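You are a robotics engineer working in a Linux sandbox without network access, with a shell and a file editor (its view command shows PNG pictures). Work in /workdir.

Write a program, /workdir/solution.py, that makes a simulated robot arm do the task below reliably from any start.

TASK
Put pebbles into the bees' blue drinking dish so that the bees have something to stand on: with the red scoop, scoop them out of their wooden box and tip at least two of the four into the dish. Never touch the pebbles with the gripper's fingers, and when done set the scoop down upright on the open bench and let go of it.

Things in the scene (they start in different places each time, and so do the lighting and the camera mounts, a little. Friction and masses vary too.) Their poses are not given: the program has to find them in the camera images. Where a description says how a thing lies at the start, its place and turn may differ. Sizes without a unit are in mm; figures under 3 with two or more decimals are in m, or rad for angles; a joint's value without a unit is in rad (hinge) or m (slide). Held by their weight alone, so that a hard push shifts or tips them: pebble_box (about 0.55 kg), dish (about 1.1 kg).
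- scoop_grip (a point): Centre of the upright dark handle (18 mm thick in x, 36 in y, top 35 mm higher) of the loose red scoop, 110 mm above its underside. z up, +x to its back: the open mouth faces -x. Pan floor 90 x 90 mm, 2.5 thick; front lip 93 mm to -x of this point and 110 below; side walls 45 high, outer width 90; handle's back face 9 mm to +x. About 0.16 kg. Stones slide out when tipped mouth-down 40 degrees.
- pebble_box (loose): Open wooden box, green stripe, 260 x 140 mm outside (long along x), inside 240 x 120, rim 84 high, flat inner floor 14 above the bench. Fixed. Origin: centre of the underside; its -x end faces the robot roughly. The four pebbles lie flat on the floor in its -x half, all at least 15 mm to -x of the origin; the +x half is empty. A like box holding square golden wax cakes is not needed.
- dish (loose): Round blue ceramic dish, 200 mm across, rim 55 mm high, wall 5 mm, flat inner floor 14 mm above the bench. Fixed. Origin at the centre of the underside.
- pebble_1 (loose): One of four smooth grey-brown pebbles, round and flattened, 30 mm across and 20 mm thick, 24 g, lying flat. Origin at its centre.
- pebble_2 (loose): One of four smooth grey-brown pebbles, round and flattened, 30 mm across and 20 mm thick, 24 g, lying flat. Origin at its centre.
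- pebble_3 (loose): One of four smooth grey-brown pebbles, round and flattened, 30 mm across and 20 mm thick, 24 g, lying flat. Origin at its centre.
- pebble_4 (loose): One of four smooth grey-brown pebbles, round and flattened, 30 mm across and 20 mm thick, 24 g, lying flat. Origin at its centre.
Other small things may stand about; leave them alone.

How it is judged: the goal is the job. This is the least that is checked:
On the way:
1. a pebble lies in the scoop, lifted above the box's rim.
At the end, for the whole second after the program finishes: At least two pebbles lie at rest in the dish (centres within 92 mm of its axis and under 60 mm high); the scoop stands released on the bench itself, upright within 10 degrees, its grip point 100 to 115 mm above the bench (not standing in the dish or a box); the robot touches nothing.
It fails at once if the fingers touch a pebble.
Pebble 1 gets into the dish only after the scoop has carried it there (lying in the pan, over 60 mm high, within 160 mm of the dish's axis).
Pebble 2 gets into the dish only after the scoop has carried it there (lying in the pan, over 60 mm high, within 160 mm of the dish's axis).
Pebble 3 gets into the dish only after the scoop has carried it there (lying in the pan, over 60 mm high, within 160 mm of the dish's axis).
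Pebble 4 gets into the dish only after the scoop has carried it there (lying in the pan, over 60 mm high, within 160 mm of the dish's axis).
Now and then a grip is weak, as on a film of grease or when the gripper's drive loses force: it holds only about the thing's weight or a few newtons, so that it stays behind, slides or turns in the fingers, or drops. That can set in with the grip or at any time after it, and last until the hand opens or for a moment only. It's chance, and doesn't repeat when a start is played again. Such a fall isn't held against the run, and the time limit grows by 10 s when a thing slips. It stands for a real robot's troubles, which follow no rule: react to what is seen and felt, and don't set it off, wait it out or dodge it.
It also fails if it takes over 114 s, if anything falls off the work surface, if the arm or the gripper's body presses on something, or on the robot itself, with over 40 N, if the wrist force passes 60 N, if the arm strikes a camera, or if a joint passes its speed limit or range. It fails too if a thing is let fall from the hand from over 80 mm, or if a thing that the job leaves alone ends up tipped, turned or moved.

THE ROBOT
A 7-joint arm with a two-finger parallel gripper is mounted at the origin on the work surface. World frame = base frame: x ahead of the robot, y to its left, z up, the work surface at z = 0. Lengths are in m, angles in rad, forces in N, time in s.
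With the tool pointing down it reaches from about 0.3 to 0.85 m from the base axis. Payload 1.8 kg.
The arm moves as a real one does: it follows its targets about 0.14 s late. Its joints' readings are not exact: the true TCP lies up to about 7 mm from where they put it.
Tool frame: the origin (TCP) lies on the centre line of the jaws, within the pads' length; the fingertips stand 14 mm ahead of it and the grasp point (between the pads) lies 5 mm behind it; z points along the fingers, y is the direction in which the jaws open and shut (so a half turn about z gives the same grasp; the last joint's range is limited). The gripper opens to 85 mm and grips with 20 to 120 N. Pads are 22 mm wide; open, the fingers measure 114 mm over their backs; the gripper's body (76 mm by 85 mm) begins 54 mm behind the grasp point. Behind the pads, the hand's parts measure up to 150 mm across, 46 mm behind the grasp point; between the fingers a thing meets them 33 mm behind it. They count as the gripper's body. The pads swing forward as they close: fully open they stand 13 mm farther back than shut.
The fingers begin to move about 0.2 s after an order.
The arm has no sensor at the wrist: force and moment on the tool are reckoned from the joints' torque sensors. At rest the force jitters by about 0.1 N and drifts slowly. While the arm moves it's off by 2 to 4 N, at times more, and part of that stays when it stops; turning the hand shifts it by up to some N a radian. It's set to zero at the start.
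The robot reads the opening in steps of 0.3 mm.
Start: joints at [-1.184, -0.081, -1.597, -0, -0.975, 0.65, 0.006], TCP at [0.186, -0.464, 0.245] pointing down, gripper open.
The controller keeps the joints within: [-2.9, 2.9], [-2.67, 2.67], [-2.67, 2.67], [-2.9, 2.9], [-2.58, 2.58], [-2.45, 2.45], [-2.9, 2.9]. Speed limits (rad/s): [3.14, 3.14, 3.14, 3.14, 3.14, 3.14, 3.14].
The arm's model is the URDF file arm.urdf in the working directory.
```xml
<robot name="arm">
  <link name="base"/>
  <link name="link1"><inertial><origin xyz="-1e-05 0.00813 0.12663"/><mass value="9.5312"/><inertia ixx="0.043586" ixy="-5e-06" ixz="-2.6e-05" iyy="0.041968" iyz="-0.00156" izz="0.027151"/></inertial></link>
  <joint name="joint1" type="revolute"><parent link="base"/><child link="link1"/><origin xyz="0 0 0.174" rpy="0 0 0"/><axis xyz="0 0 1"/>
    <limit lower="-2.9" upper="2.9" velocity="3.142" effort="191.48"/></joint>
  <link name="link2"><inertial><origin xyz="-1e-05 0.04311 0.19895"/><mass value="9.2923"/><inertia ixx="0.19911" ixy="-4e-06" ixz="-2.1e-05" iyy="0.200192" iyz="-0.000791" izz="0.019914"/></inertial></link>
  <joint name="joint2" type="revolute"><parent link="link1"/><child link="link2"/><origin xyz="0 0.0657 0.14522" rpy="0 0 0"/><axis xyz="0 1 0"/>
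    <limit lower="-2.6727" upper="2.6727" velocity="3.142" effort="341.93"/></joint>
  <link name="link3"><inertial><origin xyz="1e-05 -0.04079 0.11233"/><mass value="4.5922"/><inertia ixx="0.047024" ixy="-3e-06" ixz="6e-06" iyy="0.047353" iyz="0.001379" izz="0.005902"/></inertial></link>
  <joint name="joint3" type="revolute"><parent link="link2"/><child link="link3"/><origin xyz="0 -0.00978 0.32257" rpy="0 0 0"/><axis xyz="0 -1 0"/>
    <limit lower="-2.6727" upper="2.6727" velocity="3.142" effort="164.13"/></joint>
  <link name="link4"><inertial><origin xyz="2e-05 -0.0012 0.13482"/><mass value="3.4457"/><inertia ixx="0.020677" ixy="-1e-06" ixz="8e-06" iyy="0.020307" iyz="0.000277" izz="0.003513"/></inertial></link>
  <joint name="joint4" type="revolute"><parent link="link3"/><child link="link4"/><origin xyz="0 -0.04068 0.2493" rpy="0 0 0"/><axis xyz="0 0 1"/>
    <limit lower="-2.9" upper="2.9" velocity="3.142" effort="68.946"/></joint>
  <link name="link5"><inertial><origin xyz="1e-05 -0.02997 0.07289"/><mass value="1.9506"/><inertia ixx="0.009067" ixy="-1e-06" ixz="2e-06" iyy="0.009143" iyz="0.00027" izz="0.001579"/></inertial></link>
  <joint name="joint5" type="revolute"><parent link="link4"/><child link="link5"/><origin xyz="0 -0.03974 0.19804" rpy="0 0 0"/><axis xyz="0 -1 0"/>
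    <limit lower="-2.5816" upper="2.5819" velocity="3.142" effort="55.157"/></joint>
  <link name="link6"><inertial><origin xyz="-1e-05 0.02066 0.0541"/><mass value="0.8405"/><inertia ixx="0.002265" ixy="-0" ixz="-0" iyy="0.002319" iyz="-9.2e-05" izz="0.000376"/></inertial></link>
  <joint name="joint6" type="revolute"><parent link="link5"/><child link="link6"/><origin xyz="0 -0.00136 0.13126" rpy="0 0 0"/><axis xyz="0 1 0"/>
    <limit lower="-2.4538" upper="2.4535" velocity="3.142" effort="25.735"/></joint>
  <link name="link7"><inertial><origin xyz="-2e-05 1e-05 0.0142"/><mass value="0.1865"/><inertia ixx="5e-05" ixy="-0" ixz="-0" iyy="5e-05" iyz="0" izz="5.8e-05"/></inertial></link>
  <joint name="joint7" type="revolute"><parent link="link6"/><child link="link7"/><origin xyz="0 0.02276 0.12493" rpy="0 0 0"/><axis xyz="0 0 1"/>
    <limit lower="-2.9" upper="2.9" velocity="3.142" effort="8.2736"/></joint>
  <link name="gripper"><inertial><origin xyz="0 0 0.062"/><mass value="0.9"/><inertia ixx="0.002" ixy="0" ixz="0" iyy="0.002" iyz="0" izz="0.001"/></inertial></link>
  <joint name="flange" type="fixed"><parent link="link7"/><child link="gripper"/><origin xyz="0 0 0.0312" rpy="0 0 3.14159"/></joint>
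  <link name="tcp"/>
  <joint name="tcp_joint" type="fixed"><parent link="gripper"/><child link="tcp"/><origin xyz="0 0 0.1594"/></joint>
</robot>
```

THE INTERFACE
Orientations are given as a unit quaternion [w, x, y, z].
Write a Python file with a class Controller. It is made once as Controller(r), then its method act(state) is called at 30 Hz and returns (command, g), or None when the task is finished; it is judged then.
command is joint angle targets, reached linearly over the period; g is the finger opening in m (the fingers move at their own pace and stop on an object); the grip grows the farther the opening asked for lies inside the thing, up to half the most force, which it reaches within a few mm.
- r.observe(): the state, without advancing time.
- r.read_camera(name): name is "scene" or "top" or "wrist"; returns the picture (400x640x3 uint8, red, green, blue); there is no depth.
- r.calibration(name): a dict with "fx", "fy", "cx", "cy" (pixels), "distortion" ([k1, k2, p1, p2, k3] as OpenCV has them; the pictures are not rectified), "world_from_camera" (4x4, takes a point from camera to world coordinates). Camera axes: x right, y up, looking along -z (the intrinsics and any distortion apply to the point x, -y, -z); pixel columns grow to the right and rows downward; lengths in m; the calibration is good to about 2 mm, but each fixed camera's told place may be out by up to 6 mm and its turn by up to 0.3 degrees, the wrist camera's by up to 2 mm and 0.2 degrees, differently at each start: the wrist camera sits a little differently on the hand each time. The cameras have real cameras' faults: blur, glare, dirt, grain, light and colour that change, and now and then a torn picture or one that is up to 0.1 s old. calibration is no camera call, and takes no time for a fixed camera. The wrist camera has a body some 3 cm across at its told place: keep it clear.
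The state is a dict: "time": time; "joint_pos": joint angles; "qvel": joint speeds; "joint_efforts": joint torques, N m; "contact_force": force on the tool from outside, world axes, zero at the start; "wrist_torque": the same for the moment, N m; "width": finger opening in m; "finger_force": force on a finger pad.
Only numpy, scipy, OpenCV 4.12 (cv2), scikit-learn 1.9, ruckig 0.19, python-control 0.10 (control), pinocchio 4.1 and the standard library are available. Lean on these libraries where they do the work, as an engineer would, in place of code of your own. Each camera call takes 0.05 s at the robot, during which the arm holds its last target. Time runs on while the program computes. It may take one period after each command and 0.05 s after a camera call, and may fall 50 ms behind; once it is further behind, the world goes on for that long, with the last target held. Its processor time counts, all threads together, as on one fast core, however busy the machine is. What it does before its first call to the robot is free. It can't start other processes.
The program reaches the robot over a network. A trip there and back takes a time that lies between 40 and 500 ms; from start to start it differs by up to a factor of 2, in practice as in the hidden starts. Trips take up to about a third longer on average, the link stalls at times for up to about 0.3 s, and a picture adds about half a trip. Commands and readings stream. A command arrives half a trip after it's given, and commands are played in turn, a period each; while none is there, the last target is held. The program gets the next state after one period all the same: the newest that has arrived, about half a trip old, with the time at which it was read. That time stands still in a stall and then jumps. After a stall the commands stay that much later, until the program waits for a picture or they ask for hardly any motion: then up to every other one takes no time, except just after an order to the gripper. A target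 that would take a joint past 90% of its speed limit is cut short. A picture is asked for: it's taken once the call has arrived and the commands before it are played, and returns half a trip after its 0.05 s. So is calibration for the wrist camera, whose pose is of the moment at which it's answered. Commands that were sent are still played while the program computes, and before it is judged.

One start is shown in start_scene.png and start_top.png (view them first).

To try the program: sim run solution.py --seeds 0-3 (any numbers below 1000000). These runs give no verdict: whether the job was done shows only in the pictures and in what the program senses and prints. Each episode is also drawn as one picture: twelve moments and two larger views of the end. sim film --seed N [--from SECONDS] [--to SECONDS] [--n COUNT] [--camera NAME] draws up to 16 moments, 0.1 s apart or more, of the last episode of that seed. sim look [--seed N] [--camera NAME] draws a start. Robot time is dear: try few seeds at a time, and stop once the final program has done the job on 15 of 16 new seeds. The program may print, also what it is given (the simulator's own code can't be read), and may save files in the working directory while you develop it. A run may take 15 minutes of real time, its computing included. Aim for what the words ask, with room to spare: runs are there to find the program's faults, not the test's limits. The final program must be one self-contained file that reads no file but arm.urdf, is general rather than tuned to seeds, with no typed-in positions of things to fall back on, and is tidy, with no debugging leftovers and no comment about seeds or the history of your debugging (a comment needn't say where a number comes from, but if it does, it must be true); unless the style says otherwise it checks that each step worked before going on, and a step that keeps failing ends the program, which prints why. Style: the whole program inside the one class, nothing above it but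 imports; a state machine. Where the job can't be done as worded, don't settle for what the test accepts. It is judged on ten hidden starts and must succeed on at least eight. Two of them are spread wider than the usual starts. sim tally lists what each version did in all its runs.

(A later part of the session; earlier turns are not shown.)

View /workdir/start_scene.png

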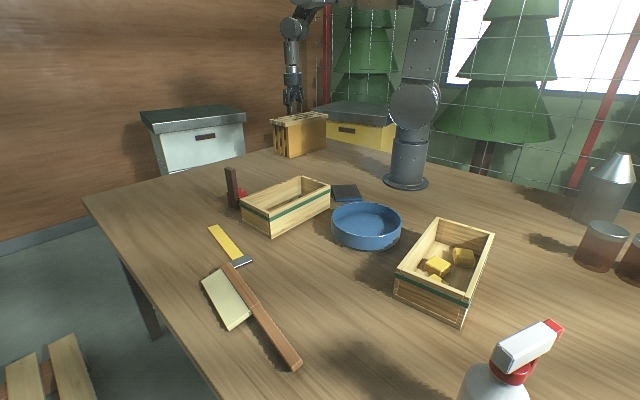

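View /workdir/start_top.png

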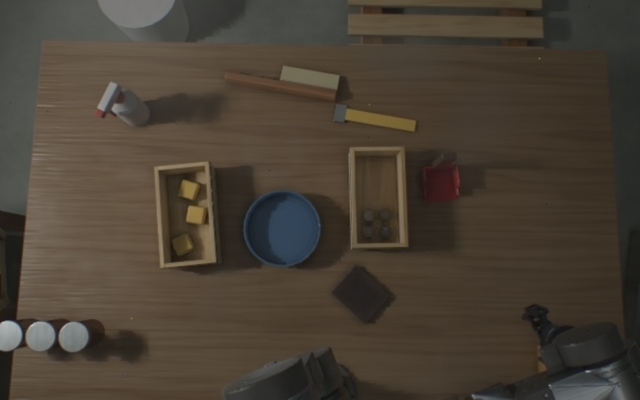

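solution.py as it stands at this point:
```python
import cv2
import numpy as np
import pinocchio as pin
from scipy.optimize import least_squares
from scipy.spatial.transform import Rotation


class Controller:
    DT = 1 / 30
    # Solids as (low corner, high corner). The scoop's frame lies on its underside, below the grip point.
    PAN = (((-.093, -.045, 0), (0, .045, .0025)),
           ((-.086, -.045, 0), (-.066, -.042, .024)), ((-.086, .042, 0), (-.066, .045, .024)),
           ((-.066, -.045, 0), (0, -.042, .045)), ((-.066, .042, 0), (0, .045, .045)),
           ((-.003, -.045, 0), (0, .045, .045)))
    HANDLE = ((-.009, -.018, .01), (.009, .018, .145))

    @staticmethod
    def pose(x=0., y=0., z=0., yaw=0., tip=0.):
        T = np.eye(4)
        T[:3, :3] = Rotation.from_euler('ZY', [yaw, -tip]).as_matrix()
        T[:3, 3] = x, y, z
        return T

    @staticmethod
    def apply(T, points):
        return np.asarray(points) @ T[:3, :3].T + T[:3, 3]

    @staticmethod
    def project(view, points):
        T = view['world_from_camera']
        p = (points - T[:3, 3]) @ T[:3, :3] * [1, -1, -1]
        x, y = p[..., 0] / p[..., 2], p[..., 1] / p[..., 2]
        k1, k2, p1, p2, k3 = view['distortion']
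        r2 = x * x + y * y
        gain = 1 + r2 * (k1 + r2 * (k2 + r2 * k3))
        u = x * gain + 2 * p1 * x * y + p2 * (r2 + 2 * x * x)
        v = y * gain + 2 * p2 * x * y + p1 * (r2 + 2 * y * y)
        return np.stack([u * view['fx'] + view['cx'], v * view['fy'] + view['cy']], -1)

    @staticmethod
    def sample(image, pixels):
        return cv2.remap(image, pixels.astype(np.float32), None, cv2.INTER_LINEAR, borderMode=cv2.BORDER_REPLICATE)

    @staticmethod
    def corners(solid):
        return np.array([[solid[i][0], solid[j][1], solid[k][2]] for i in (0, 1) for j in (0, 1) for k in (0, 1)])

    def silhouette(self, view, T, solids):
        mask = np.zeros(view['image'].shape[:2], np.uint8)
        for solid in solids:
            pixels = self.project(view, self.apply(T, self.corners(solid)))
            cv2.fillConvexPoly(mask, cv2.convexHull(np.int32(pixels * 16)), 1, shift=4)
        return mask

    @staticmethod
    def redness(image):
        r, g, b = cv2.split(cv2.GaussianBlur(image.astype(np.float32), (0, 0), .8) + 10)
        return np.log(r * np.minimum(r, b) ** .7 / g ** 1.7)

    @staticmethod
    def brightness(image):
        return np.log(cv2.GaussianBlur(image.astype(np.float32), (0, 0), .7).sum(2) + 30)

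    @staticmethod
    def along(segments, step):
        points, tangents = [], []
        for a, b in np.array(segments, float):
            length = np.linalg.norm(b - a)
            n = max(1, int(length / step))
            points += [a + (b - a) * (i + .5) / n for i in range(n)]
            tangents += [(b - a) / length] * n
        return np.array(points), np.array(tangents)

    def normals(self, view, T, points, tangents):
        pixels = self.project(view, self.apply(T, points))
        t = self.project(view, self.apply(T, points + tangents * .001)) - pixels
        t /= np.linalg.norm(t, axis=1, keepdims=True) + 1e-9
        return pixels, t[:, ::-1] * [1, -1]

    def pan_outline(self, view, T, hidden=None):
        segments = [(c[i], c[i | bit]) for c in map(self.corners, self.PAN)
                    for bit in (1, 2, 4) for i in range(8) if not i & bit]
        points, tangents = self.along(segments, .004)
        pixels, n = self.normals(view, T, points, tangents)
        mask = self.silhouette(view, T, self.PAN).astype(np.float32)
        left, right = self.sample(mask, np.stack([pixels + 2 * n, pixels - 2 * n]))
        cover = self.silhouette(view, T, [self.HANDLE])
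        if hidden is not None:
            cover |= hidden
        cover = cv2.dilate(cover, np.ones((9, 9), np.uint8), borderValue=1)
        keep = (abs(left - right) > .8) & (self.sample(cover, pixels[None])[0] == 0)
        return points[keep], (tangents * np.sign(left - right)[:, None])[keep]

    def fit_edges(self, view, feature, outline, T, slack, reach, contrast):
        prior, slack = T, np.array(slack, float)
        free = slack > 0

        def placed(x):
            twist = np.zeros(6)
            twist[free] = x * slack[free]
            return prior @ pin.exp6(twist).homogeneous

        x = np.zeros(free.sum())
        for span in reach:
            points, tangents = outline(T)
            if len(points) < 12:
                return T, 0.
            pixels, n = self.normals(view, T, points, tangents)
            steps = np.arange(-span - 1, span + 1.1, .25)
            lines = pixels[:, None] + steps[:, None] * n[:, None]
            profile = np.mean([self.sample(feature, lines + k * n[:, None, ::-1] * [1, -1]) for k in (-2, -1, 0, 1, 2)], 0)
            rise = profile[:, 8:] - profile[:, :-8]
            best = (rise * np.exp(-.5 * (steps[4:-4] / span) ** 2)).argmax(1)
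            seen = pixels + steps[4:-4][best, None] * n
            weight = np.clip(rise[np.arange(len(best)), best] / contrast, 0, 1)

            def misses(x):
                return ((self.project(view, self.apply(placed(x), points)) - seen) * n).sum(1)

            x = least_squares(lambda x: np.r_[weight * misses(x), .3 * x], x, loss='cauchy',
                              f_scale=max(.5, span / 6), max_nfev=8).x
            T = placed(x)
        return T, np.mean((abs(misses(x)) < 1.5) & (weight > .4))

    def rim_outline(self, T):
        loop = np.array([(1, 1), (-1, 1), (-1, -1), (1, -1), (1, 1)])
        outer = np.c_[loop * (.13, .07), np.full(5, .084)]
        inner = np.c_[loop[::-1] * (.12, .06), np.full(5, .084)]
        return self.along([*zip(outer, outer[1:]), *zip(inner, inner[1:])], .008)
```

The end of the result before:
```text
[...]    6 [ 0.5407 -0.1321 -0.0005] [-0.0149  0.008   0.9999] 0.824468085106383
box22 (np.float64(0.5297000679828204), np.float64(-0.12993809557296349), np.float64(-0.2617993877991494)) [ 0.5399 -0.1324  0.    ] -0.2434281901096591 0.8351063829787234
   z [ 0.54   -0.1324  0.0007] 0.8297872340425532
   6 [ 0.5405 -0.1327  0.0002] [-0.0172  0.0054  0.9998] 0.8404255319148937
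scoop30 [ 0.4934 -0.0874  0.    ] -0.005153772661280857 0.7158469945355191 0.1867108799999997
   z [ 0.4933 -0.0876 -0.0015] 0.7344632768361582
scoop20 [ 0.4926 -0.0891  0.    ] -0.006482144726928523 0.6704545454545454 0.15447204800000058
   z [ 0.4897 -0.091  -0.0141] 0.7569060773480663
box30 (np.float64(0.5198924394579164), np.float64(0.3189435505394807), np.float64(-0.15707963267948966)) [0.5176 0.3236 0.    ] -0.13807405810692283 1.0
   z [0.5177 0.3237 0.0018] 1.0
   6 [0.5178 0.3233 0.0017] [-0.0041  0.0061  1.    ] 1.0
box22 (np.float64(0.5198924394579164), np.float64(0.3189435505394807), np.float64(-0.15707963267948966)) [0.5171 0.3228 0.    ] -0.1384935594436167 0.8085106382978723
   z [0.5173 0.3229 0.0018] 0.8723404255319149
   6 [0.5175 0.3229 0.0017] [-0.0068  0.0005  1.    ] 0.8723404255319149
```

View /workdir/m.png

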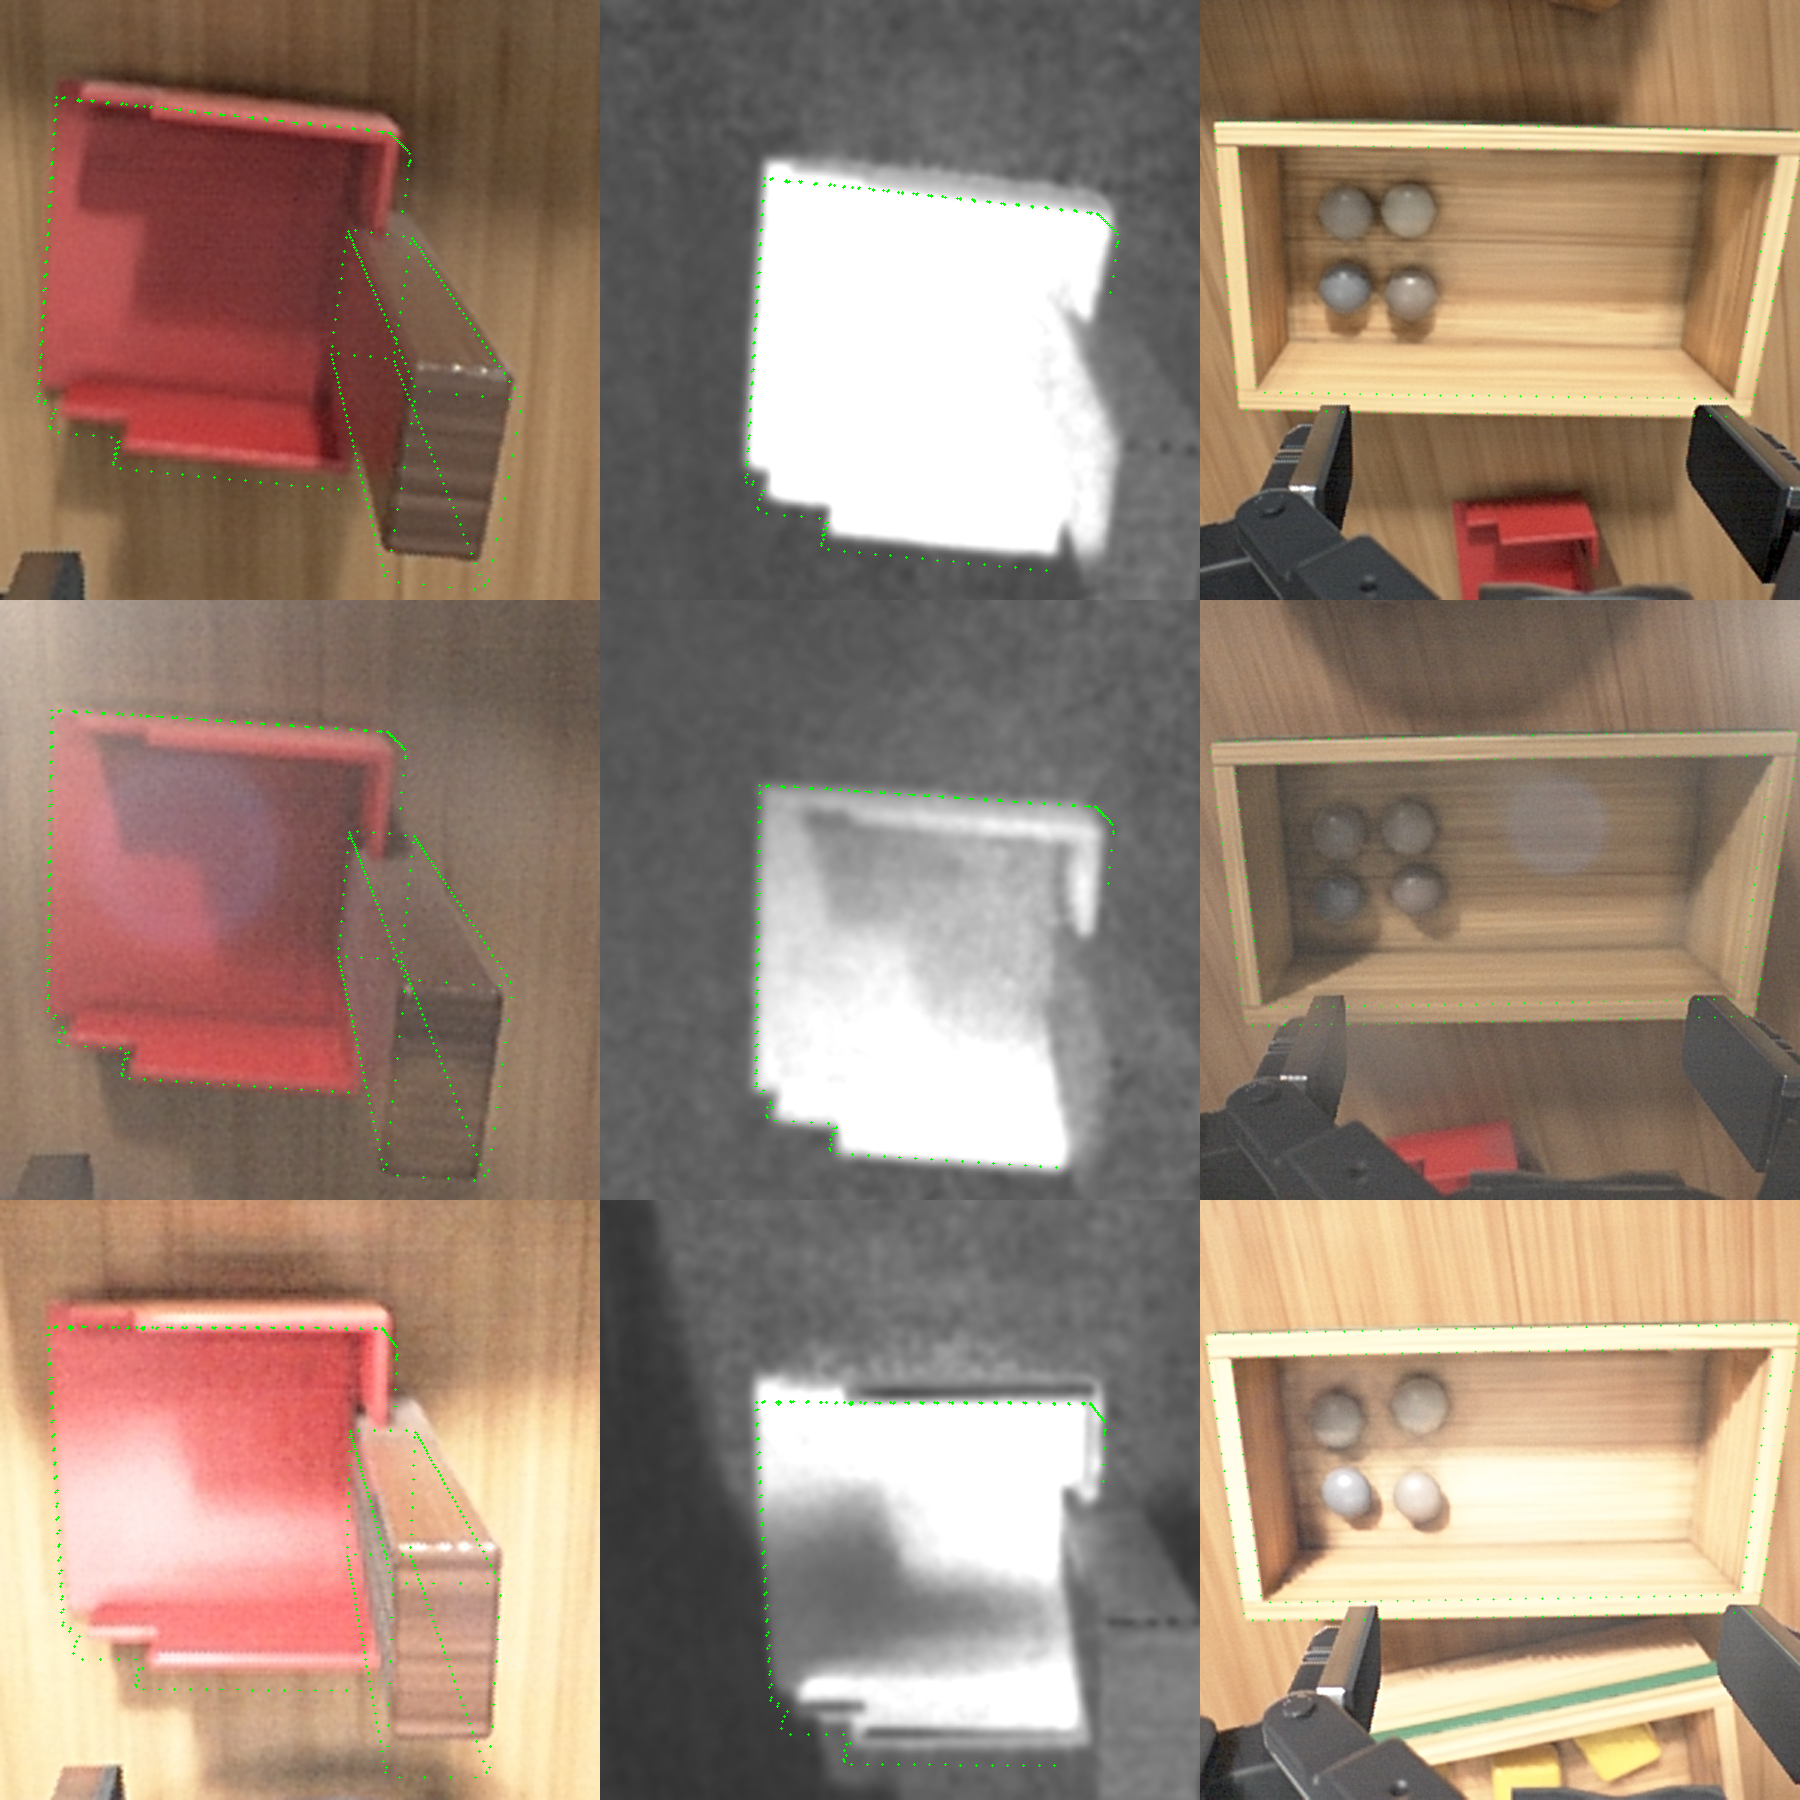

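```bash
cd /workdir; python - <<'E'
s=open('solution.py').read()
s=s.replace("(0, .045, .0025)","(-.003, .045, .0025)").replace("(0, -.042, .045)","(-.003, -.042, .045)").replace("((-.066, .042, 0), (0, .045, .045))","((-.066, .042, 0), (-.003, .045, .045))").replace("((-.003, -.045, 0), (0, .045, .045))","((-.006, -.045, 0), (-.003, .045, .045))")
s=s.replace("""        return points[keep], (tangents * np.sign(left - right)[:, None])[keep]
""","""        keep = np.flatnonzero(keep)
        keep = keep[np.unique(np.round(pixels[keep] / 4), axis=0, return_index=True)[1]]
        return points[keep], (tangents * np.sign(left - right)[:, None])[keep]
""")
s=s.replace("""        return np.log(r * np.minimum(r, b) ** .7 / g ** 1.7)
""","""        red = np.log(r * np.minimum(r, b) ** .7 / g ** 1.7)
        return np.tanh((red - np.median(red)) / .25)
""")
open('solution.py','w').write(s)
E
sed -i 's/f\*300+80/f*170+80/; s/(20,14,8,4,3),.1)\n        print(k,T/XX/; s/\(pan_outline.*\),\.1)/\1,.25)/' dev/t1.py; python dev/t1.py | grep -A1 scoop
```

View /workdir/m.png

```text
scoop30 [ 0.5142 -0.3862  0.    ] -0.10589690509844042 0.6619718309859155 0.20569801900000018
   z [ 0.5164 -0.385   0.0188] 0.9726027397260274
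scoop20 [ 0.5132 -0.3864  0.    ] -0.1095777112903954 0.6547619047619048 0.20506197000000004
   z [ 0.5148 -0.3856  0.011 ] 0.967391304347826
--
scoop30 [ 0.5069 -0.3762  0.    ] -0.087711255728815 0.9583333333333334 0.16275293200000007
   z [ 0.5065 -0.3768 -0.0025] 0.9714285714285714
scoop20 [ 0.5052 -0.3722  0.    ] -0.07396028499978916 0.7 0.160163222
   z [ 0.5063 -0.3714  0.0069] 0.963855421686747
--
scoop30 [ 0.4941 -0.0868  0.    ] -0.07407562425830007 0.5571428571428572 0.15805876299999966
   z [ 0.4952 -0.0789  0.0195] 0.8055555555555556
scoop20 [ 0.4918 -0.0844  0.    ] 0.014366735122205428 0.5476190476190477 0.17017122399999973
   z [ 0.4905 -0.087  -0.007 ] 0.7906976744186046
```

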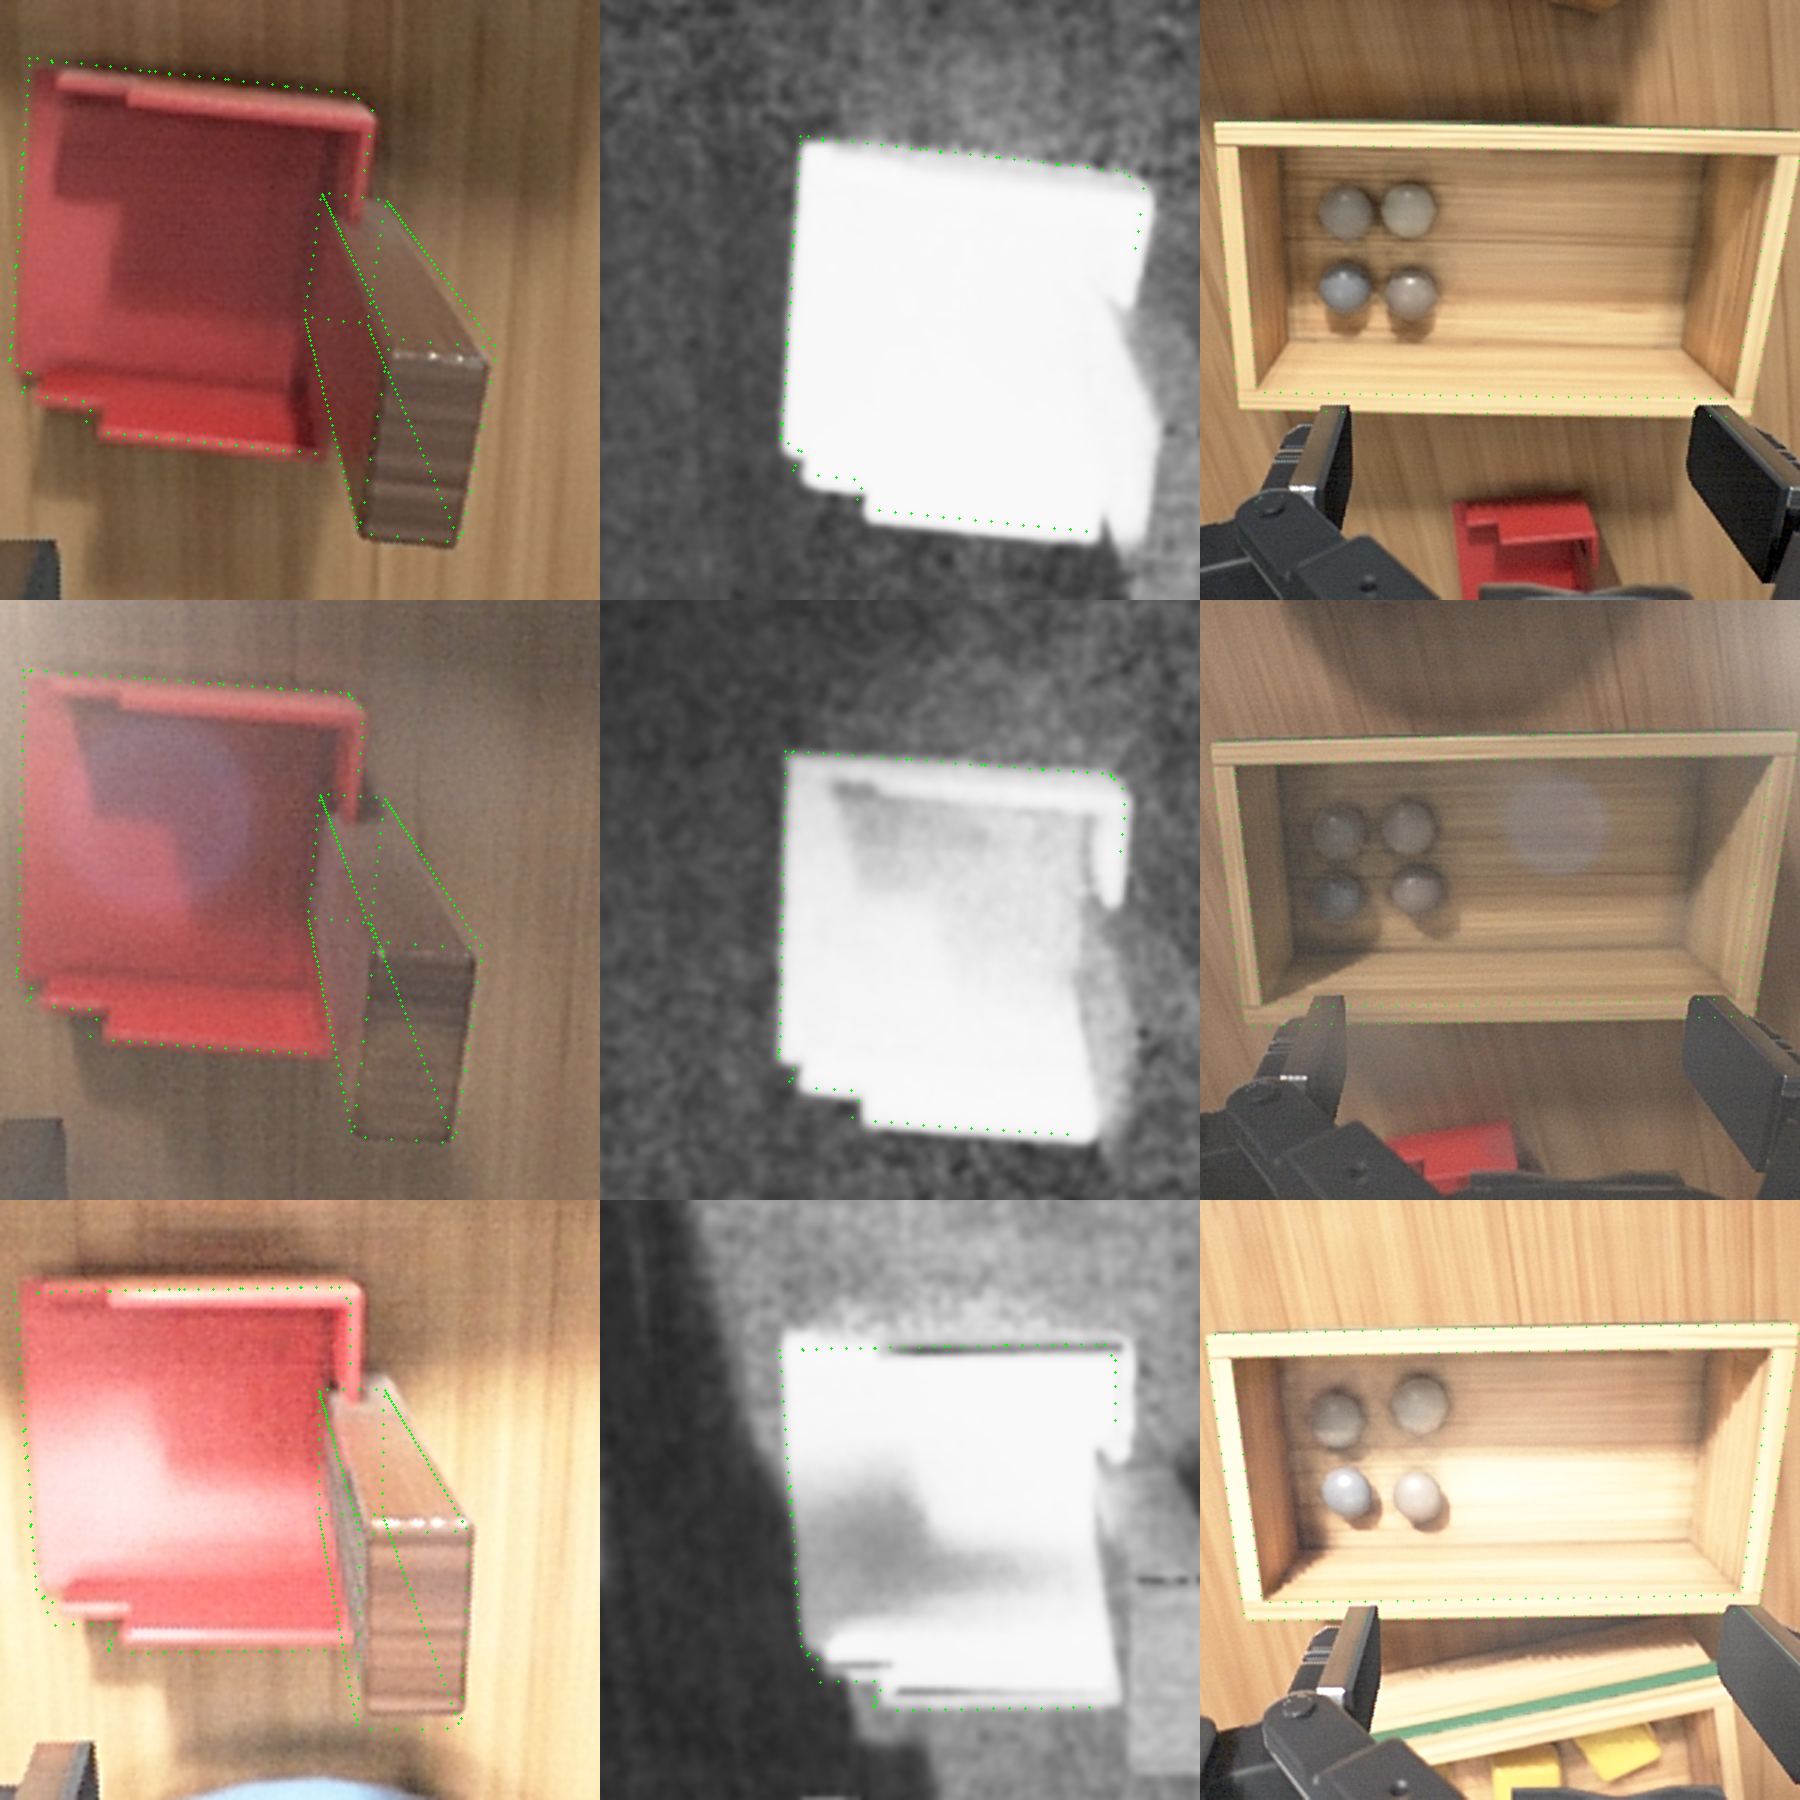

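```bash
cd /workdir; cp solution.py dev/base.py; cat > dev/exp2_tail.py <<'E'

    LIP=np.array([-.093,0,0])
    def __init__(s,r):
        cv2.setNumThreads(1)
        s.r=r; s.model=pin.buildModelFromUrdf('arm.urdf'); s.data=s.model.createData(); s.tcp=s.model.getFrameId('tcp')
        s.s=r.observe(); s.q=np.array(s.s['joint_pos']); s.g=.085; s.gen=s.main(); s.log=[]; s.pics={}; s.tag=''
        s.wcal=r.calibration('wrist'); s.mount=np.linalg.inv(s.fk(s.q))@s.wcal['world_from_camera']
    def act(s,st):
        import pickle,time
        s.s=st
        try: next(s.gen)
        except StopIteration:
            pickle.dump(dict(log=s.log,pics=s.pics),open(f'data/e2_{time.time():.1f}.pkl','wb')); return None
        s.log.append((dict(st),s.q.copy(),s.g,s.tag))
        return s.q.copy(),s.g
    def fk(s,q):
        pin.framesForwardKinematics(s.model,s.data,np.asarray(q,float)); return s.data.oMf[s.tcp].homogeneous.copy()
    def ik(s,T,q):
        q=q.copy()
        for i in range(30):
            F=s.fk(q); e=np.r_[T[:3,3]-F[:3,3],pin.log3(T[:3,:3]@F[:3,:3].T)]
            if np.linalg.norm(e)<1e-5: break
            J=pin.computeFrameJacobian(s.model,s.data,q,s.tcp,pin.LOCAL_WORLD_ALIGNED)
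            Ji=J.T@np.linalg.inv(J@J.T+1e-5*np.eye(6)); q+=Ji@e
        return q
    def move(s,T,v=.35,w=1.2,pivot=np.eye(4),lin=False):
        A=s.fk(s.q)@pivot; T=T@pivot; rv=pin.log3(A[:3,:3].T@T[:3,:3]); d=np.linalg.norm(T[:3,3]-A[:3,3])
        n=int(max(d/v*(1 if lin else 1.6),np.linalg.norm(rv)/w*1.6,np.sqrt(d*6/1.0),.3)/s.DT)
        for i in range(1,n+1):
            u=i/n; u=u if lin else u**3*(10-15*u+6*u*u); X=np.eye(4); X[:3,:3]=A[:3,:3]@pin.exp3(rv*u); X[:3,3]=A[:3,3]+u*(T[:3,3]-A[:3,3]); s.q=s.ik(X@np.linalg.inv(pivot),s.q); yield
    def wait(s,t):
        for i in range(int(t/s.DT)): yield
    def snap(s,name):
        yield from s.wait(.4)
        im=s.r.read_camera('wrist'); st=s.r.observe(); v=dict(s.wcal,image=im); v['world_from_camera']=s.fk(st['joint_pos'])@s.mount
        s.pics[name]=(v,st,s.q.copy()); print(name,st['time'],st['contact_force'].round(2),st['wrist_torque'].round(3),st['width'],st['finger_force']); return v
    def plan(s,v,T,hx,hy,S):
        X,Y=np.meshgrid(np.arange(-hx,hx+S/2,S),np.arange(-hy,hy+S/2,S),indexing='ij'); P=s.apply(T,np.dstack([X,Y,X*0]))
        return s.sample(v['image'],s.project(v,P)).astype(np.float32),P
    def main(s):
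        top=dict(s.r.calibration('top'),image=s.r.read_camera('top')); s.pics['top']=(top,)
        S=.003; cand=[]
        for a in np.radians(np.arange(-45,46,3)):
            p,P=s.plan(top,s.pose(.52,0,.084,a),.5,.6,S); L=cv2.GaussianBlur(np.log(p.sum(2)+15),(0,0),.7); sides=[]
            for ax,off,ks in ((1,22,(1,81)),(0,42,(41,1))):
                d1=np.clip(L-np.roll(L,3,ax),-.15,.15); d2=np.clip(L-np.roll(L,-3,ax),-.15,.15)
                ln=cv2.blur(np.minimum(d1,d2)+.5*(d1+d2),ks); sides+=[np.roll(ln,off,ax),np.roll(ln,-off,ax)]
            sc=np.mean(sides,0)+np.min(sides,0)
            for k in range(2):
                i,j=np.unravel_index(sc.argmax(),sc.shape); cand.append((sc[i,j],*P[i,j,:2],a)); cv2.circle(sc,(int(j),int(i)),45,-9,-1)
        cand.sort(reverse=True); b=[cand[0],next(c for c in cand if np.hypot(c[1]-cand[0][1],c[2]-cand[0][2])>.13)]
        def grey(c):
            p=cv2.GaussianBlur(s.plan(top,s.pose(c[1],c[2],.03,c[3]),.11,.045,S)[0],(0,0),1.2)+5
            return np.percentile(np.log(p[...,2]*2/(p[...,0]+p[...,1])),[8,50,94]).sum()
        box=max(b,key=grey)[1:]
        p,P=s.plan(top,s.pose(.52,0,.025),.25,.55,S); p=cv2.GaussianBlur(p,(0,0),1)+3
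        red=(p[...,0]-2*p[...,1]+p[...,2])/p[...,0]; blue=(p[...,2]-p[...,0])/p[...,2]
        def peak(m,k):
            m=cv2.blur(m,(k,k)); return P[np.unravel_index(m.argmax(),m.shape)][:2]
        sc=peak(red*(p[...,0]>p[...,2]),31); dish=peak(blue,61); print(box,sc,dish)
        H=np.array([[0,1,0,0],[1,0,0,0],[0,0,-1,0],[0,0,0,1.]]); pose=s.pose
        T=s.fk(s.q); T[2,3]=.3; yield from s.move(T)
        B=pose(box[0],box[1],0,box[2])
        yield from s.move(pose(.45,-.3,.3)@pose(0,0,0,-.5)@H)
        yield from s.move(B@pose(0,-.02,.26)@H); v=yield from s.snap('box')
        B,q=s.fit_edges(v,s.brightness(v['image']),s.rim_outline,B,[.02,.02,0,0,0,.1],(20,14,8,4,3),.1); print(B[:3,3],q)
        C=pose(sc[0]+.048,sc[1])
        yield from s.move(C@pose(-.02,-.06,.26)@H); v=yield from s.snap('scoop1')
        C,q=s.fit_edges(v,s.redness(v['image']),lambda T:s.pan_outline(v,T),C,[.02,.02,0,0,0,.4],(20,14,8,4,3),.25); print(C[:3,3],q)
        yield from s.move(C@pose(-.02,-.06,.19)@H); v=yield from s.snap('scoop2')
        C,q=s.fit_edges(v,s.redness(v['image']),lambda T:s.pan_outline(v,T),C,[.02,.02,0,0,0,.4],(8,4,3),.25); print(C[:3,3],q)
        G=pose(0,0,.115)@H; s.g=.06
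        yield from s.move(C@pose(0,0,.06)@G); yield from s.move(C@G,.15); yield from s.snap('open')
        s.tag='close'; s.g=0.; yield from s.wait(1.2); yield from s.snap('closed'); s.tag='lift'
        yield from s.move(C@pose(0,0,.02)@G,.1); yield from s.snap('lift1')
        yield from s.move(C@pose(0,0,.12)@G,.2); yield from s.snap('lift2')
        L=pose(.093)@G; pv=np.linalg.inv(L); tip=np.radians(5); s.tag='go'
        yield from s.move(B@pose(0,0,.12,0,tip)@L,.25); yield from s.snap('over')
        yield from s.move(B@pose(0,0,.022,0,tip)@L,.12); yield from s.snap('low'); s.tag='touch'
        yield from s.move(B@pose(0,0,.011,0,tip)@L,.004,lin=True); yield from s.snap('touch'); s.tag='back'
        yield from s.move(B@pose(0,0,.013,0,tip)@L,.004,lin=True); s.tag='push'
        yield from s.move(B@pose(-.06,0,.013,0,tip)@L,.04,lin=True); yield from s.snap('push1')
        yield from s.move(B@pose(-.095,0,.013,0,tip)@L,.03,lin=True); yield from s.snap('push2')
        yield from s.move(B@pose(-.116,0,.013,0,tip)@L,.03,lin=True); yield from s.snap('push3'); s.tag='tilt'
        yield from s.move(B@pose(-.116,0,.04,0,-.2)@L,.05,.3,pv); yield from s.snap('tilt'); s.tag='up'
        yield from s.move(B@pose(-.09,0,.14,0,-.2)@L,.12,.3,pv); yield from s.snap('up'); s.tag='carry'
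        D=pose(*dish,0,0)
        yield from s.move(D@pose(0,0,.14,0,-.2)@L,.25,.5,pv); yield from s.snap('dish')
        yield from s.move(D@pose(0.01,0,.065,0,.1)@L,.15,.5,pv); s.tag='pour'
        yield from s.move(D@pose(0.01,0,.035,0,.9)@L,.15,.5,pv); yield from s.wait(.5); yield from s.snap('pour')
        yield from s.move(D@pose(0.03,0,.13,0,.7)@L,.15,.5,pv); yield from s.snap('poured')
        yield from s.move(D@pose(0.07,0,.13,0,0)@L,.15,.7,pv); yield from s.snap('poured2')
        yield from s.move(C@pose(0,0,.13)@G,.3); s.pics['top2']=(dict(top,image=s.r.read_camera('top')),)
        yield from s.move(C@pose(0,0,.008)@G,.15); s.tag='down';  yield from s.move(C@pose(0,0,-.001)@G,.006,lin=True); yield from s.snap('down')
        s.g=.06; yield from s.wait(1); yield from s.move(C@pose(0,0,.1)@G,.15); yield from s.snap('end')
        s.pics['est']=(B,C,D,G)
E
cat dev/base.py dev/exp2_tail.py > dev/exp2.py; sim run dev/exp2.py --seeds 0-1
cat > dev/sheet.py <<'E'
import pickle,glob,cv2,numpy as np,sys
f=sorted(glob.glob(sys.argv[1]))[int(sys.argv[2])]; P=pickle.load(open(f,'rb'))['pics']; a=[]
for k,x in P.items():
    if k=='est' or (len(sys.argv)>3 and k not in sys.argv[3].split(',')): continue
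    im=x[0]['image'][...,::-1].copy(); cv2.putText(im,k,(5,20),0,.7,(0,255,255),2); a.append(im)
n=4 if len(a)>9 else 3
while len(a)%n: a.append(a[0]*0)
cv2.imwrite('m.png',np.vstack([np.hstack(a[i:i+n]) for i in range(0,len(a),n)]))
E
python dev/sheet.py 'data/e2*' 0
```

View /workdir/m.png

```text
seed 0: ran (63.68 s, 0.31 s of it while the program computed)
  peaks (forces smoothed over 0.04 s; joint_speed as a share of its limit): {'wrist_N': 16.02, 'joint_speed': 0.35}
  printed:
    (np.float64(0.5198924394579164), np.float64(0.3189435505394807), np.float64(-0.15707963267948966)) [ 0.444 -0.085] [ 0.48  -0.292]
    box 8.0583 [-3.67 -9.67 -1.51] [-1.664  0.563  0.488] 0.084956 0.0
    [0.51734042 0.32293899 0.        ] 0.75
    scoop1 10.9583 [-4.39 -7.46 -0.03] [-1.25   0.746  0.42 ] 0.084956 0.0
    [ 0.49217598 -0.07887395  0.        ] 0.6666666666666666
    scoop2 12.3833 [-3.42 -8.99 -0.43] [-1.539  0.564  0.469] 0.084956 0.0
    [ 0.49107207 -0.07941916  0.        ] 0.6025641025641025
    open 14.475 [-5.78 -8.34  0.52] [-1.419  1.007  0.491] 0.059913 0.0
    closed 16.5667 [-5.56 -8.76  3.09] [-1.496  0.905  0.503] 0.017435 58.953757882118225
    lift1 17.7917 [ -5.5  -10.41  -4.2 ] [-1.787  0.795  0.584] 0.017435 58.48980009555817
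    lift2 19.4417 [-3.09 -9.79 -3.38] [-1.708  0.405  0.516] 0.017435 58.49081575870514
    over 22.875 [-5.41 -8.92 -2.38] [-1.543  0.995  0.355] 0.017435 58.48977506160736
    low 25.05 [-4.98 -8.64 -1.08] [-1.451  0.963  0.347] 0.017435 58.479135632514954
    touch 28.7917 [ -5.86 -11.15  12.17] [-1.707  1.926  0.494] 0.017435 59.96988594532013
    push1 31.5583 [ 1.21 -9.6  11.64] [-1.846  0.313  0.333] 0.017435 60.23996114730835
    push2 33.5917 [-0.38 -9.18 11.5 ] [-1.732  0.6    0.367] 0.017435 60.105321407318115
    push3 35.1583 [ 1.17 -9.24 11.06] [-1.763  0.171  0.309] 0.017435 59.998045563697815
    tilt 37.4917 [-5.61 -8.46 -1.7 ] [-1.33   0.595  0.809] 0.017435 58.69474947452545
    up 39.7 [-5.07 -6.51 -2.56] [-1.062  0.479  0.62 ] 0.017435 58.709465861320496
    dish 44.6167 [-4.95 -7.51 -2.  ] [-1.189  0.486  0.686] 0.017435 58.696428537368774
    pour 49.475 [-2.63 -9.32 -3.59] [-1.324  1.479 -0.927] 0.017435 58.746417760849
    poured 51.3583 [-4.17 -8.85 -5.56] [-1.475  1.712 -0.599] 0.017435 58.812464475631714
    poured2 53.775 [-4.56 -8.53 -1.95] [-1.459  0.738  0.503] 0.017435 58.71182441711426
    down 59.3083 [-6.04 -7.82  8.22] [-1.271  1.226  0.465] 0.017435 59.939972162246704
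    end 62.2083 [-4.19 -7.7  -2.95] [-1.324  0.594  0.45 ] 0.059913 0.0
seed 1: ran (60.09 s, 0.26 s of it while the program computed)
  peaks (forces smoothed over 0.04 s; joint_speed as a share of its limit): {'wrist_N': 14.77, 'joint_speed': 0.33}
  printed:
    (np.float64(0.5210000000000005), np.float64(0.10500000000000065), np.float64(0.0)) [ 0.483 -0.28 ] [0.426 0.341]
    box 6.7917 [-4.68  6.41 -0.31] [0.169 0.122 0.552] 0.084956 0.0
    [0.52952391 0.1005516  0.        ] 0.8351063829787234
    scoop1 9.5333 [-3.03  8.23  0.17] [0.245 0.073 0.442] 0.084956 0.0
    [ 0.53798814 -0.27337595  0.        ] 0.6164383561643836
    scoop2 10.9583 [-2.12  6.26  1.36] [0.253 0.052 0.202] 0.084956 0.0
    [ 0.53771542 -0.27325453  0.        ] 0.5853658536585366
    open 12.975 [-4.03  6.88  1.99] [0.356 0.082 0.368] 0.059913 0.0
    closed 14.9583 [-3.3   7.04  2.51] [0.175 0.025 0.315] 0.017435 59.129678606987
    lift1 16.075 [-4.59  6.44 -3.01] [0.099 0.091 0.418] 0.017435 58.61131131649017
    lift2 17.6917 [-3.18  7.   -2.3 ] [0.17  0.033 0.314] 0.017435 58.61446022987366
    over 20.875 [-3.77  4.79 -3.03] [0.046 0.185 0.406] 0.017435 58.6142635345459
    low 23.0 [-2.86  7.09  0.19] [0.365 0.073 0.415] 0.017435 58.6021614074707
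    touch 26.4917 [-2.86  6.5  12.74] [0.324 1.044 0.465] 0.017435 60.08931040763855
    push1 29.225 [2.92 6.96 9.38] [ 0.164 -0.057  0.209] 0.017435 60.13087749481201
    push2 31.1667 [2.69 8.09 8.45] [ 0.162 -0.135  0.249] 0.017435 59.98215615749359
    push3 32.6083 [1.84 7.81 8.01] [ 0.268 -0.367  0.364] 0.017435 59.889739751815796
    tilt 34.9667 [-3.03  6.34 -2.15] [ 0.21  -0.225  0.356] 0.017435 59.53146278858185
    up 37.125 [-2.36  6.16 -3.62] [ 0.086 -0.203  0.3  ] 0.017435 59.53088343143463
    dish 39.575 [-1.29  5.93 -1.29] [ 0.274 -0.278  0.213] 0.017435 59.528769850730896
    pour 44.3167 [-4.08  7.86 -3.71] [-0.123  1.039  0.625] 0.017435 59.58269655704498
    poured 46.15 [-4.99  5.95 -5.03] [-0.166  0.953  0.635] 0.017435 59.54350769519806
    poured2 48.525 [-0.51  6.85 -0.83] [ 0.321 -0.039  0.204] 0.017435 59.462714195251465
    down 55.7833 [-5.5   7.78  7.09] [0.433 0.411 0.386] 0.017435 60.65183758735657
    end 58.625 [-3.73  7.44 -0.47] [0.157 0.089 0.364] 0.059913 0.0
seed 0 drawn, picture: /workdir/pics/film_7_0.png
seed 1 drawn, picture: /workdir/pics/film_7_1.png
2 run
```

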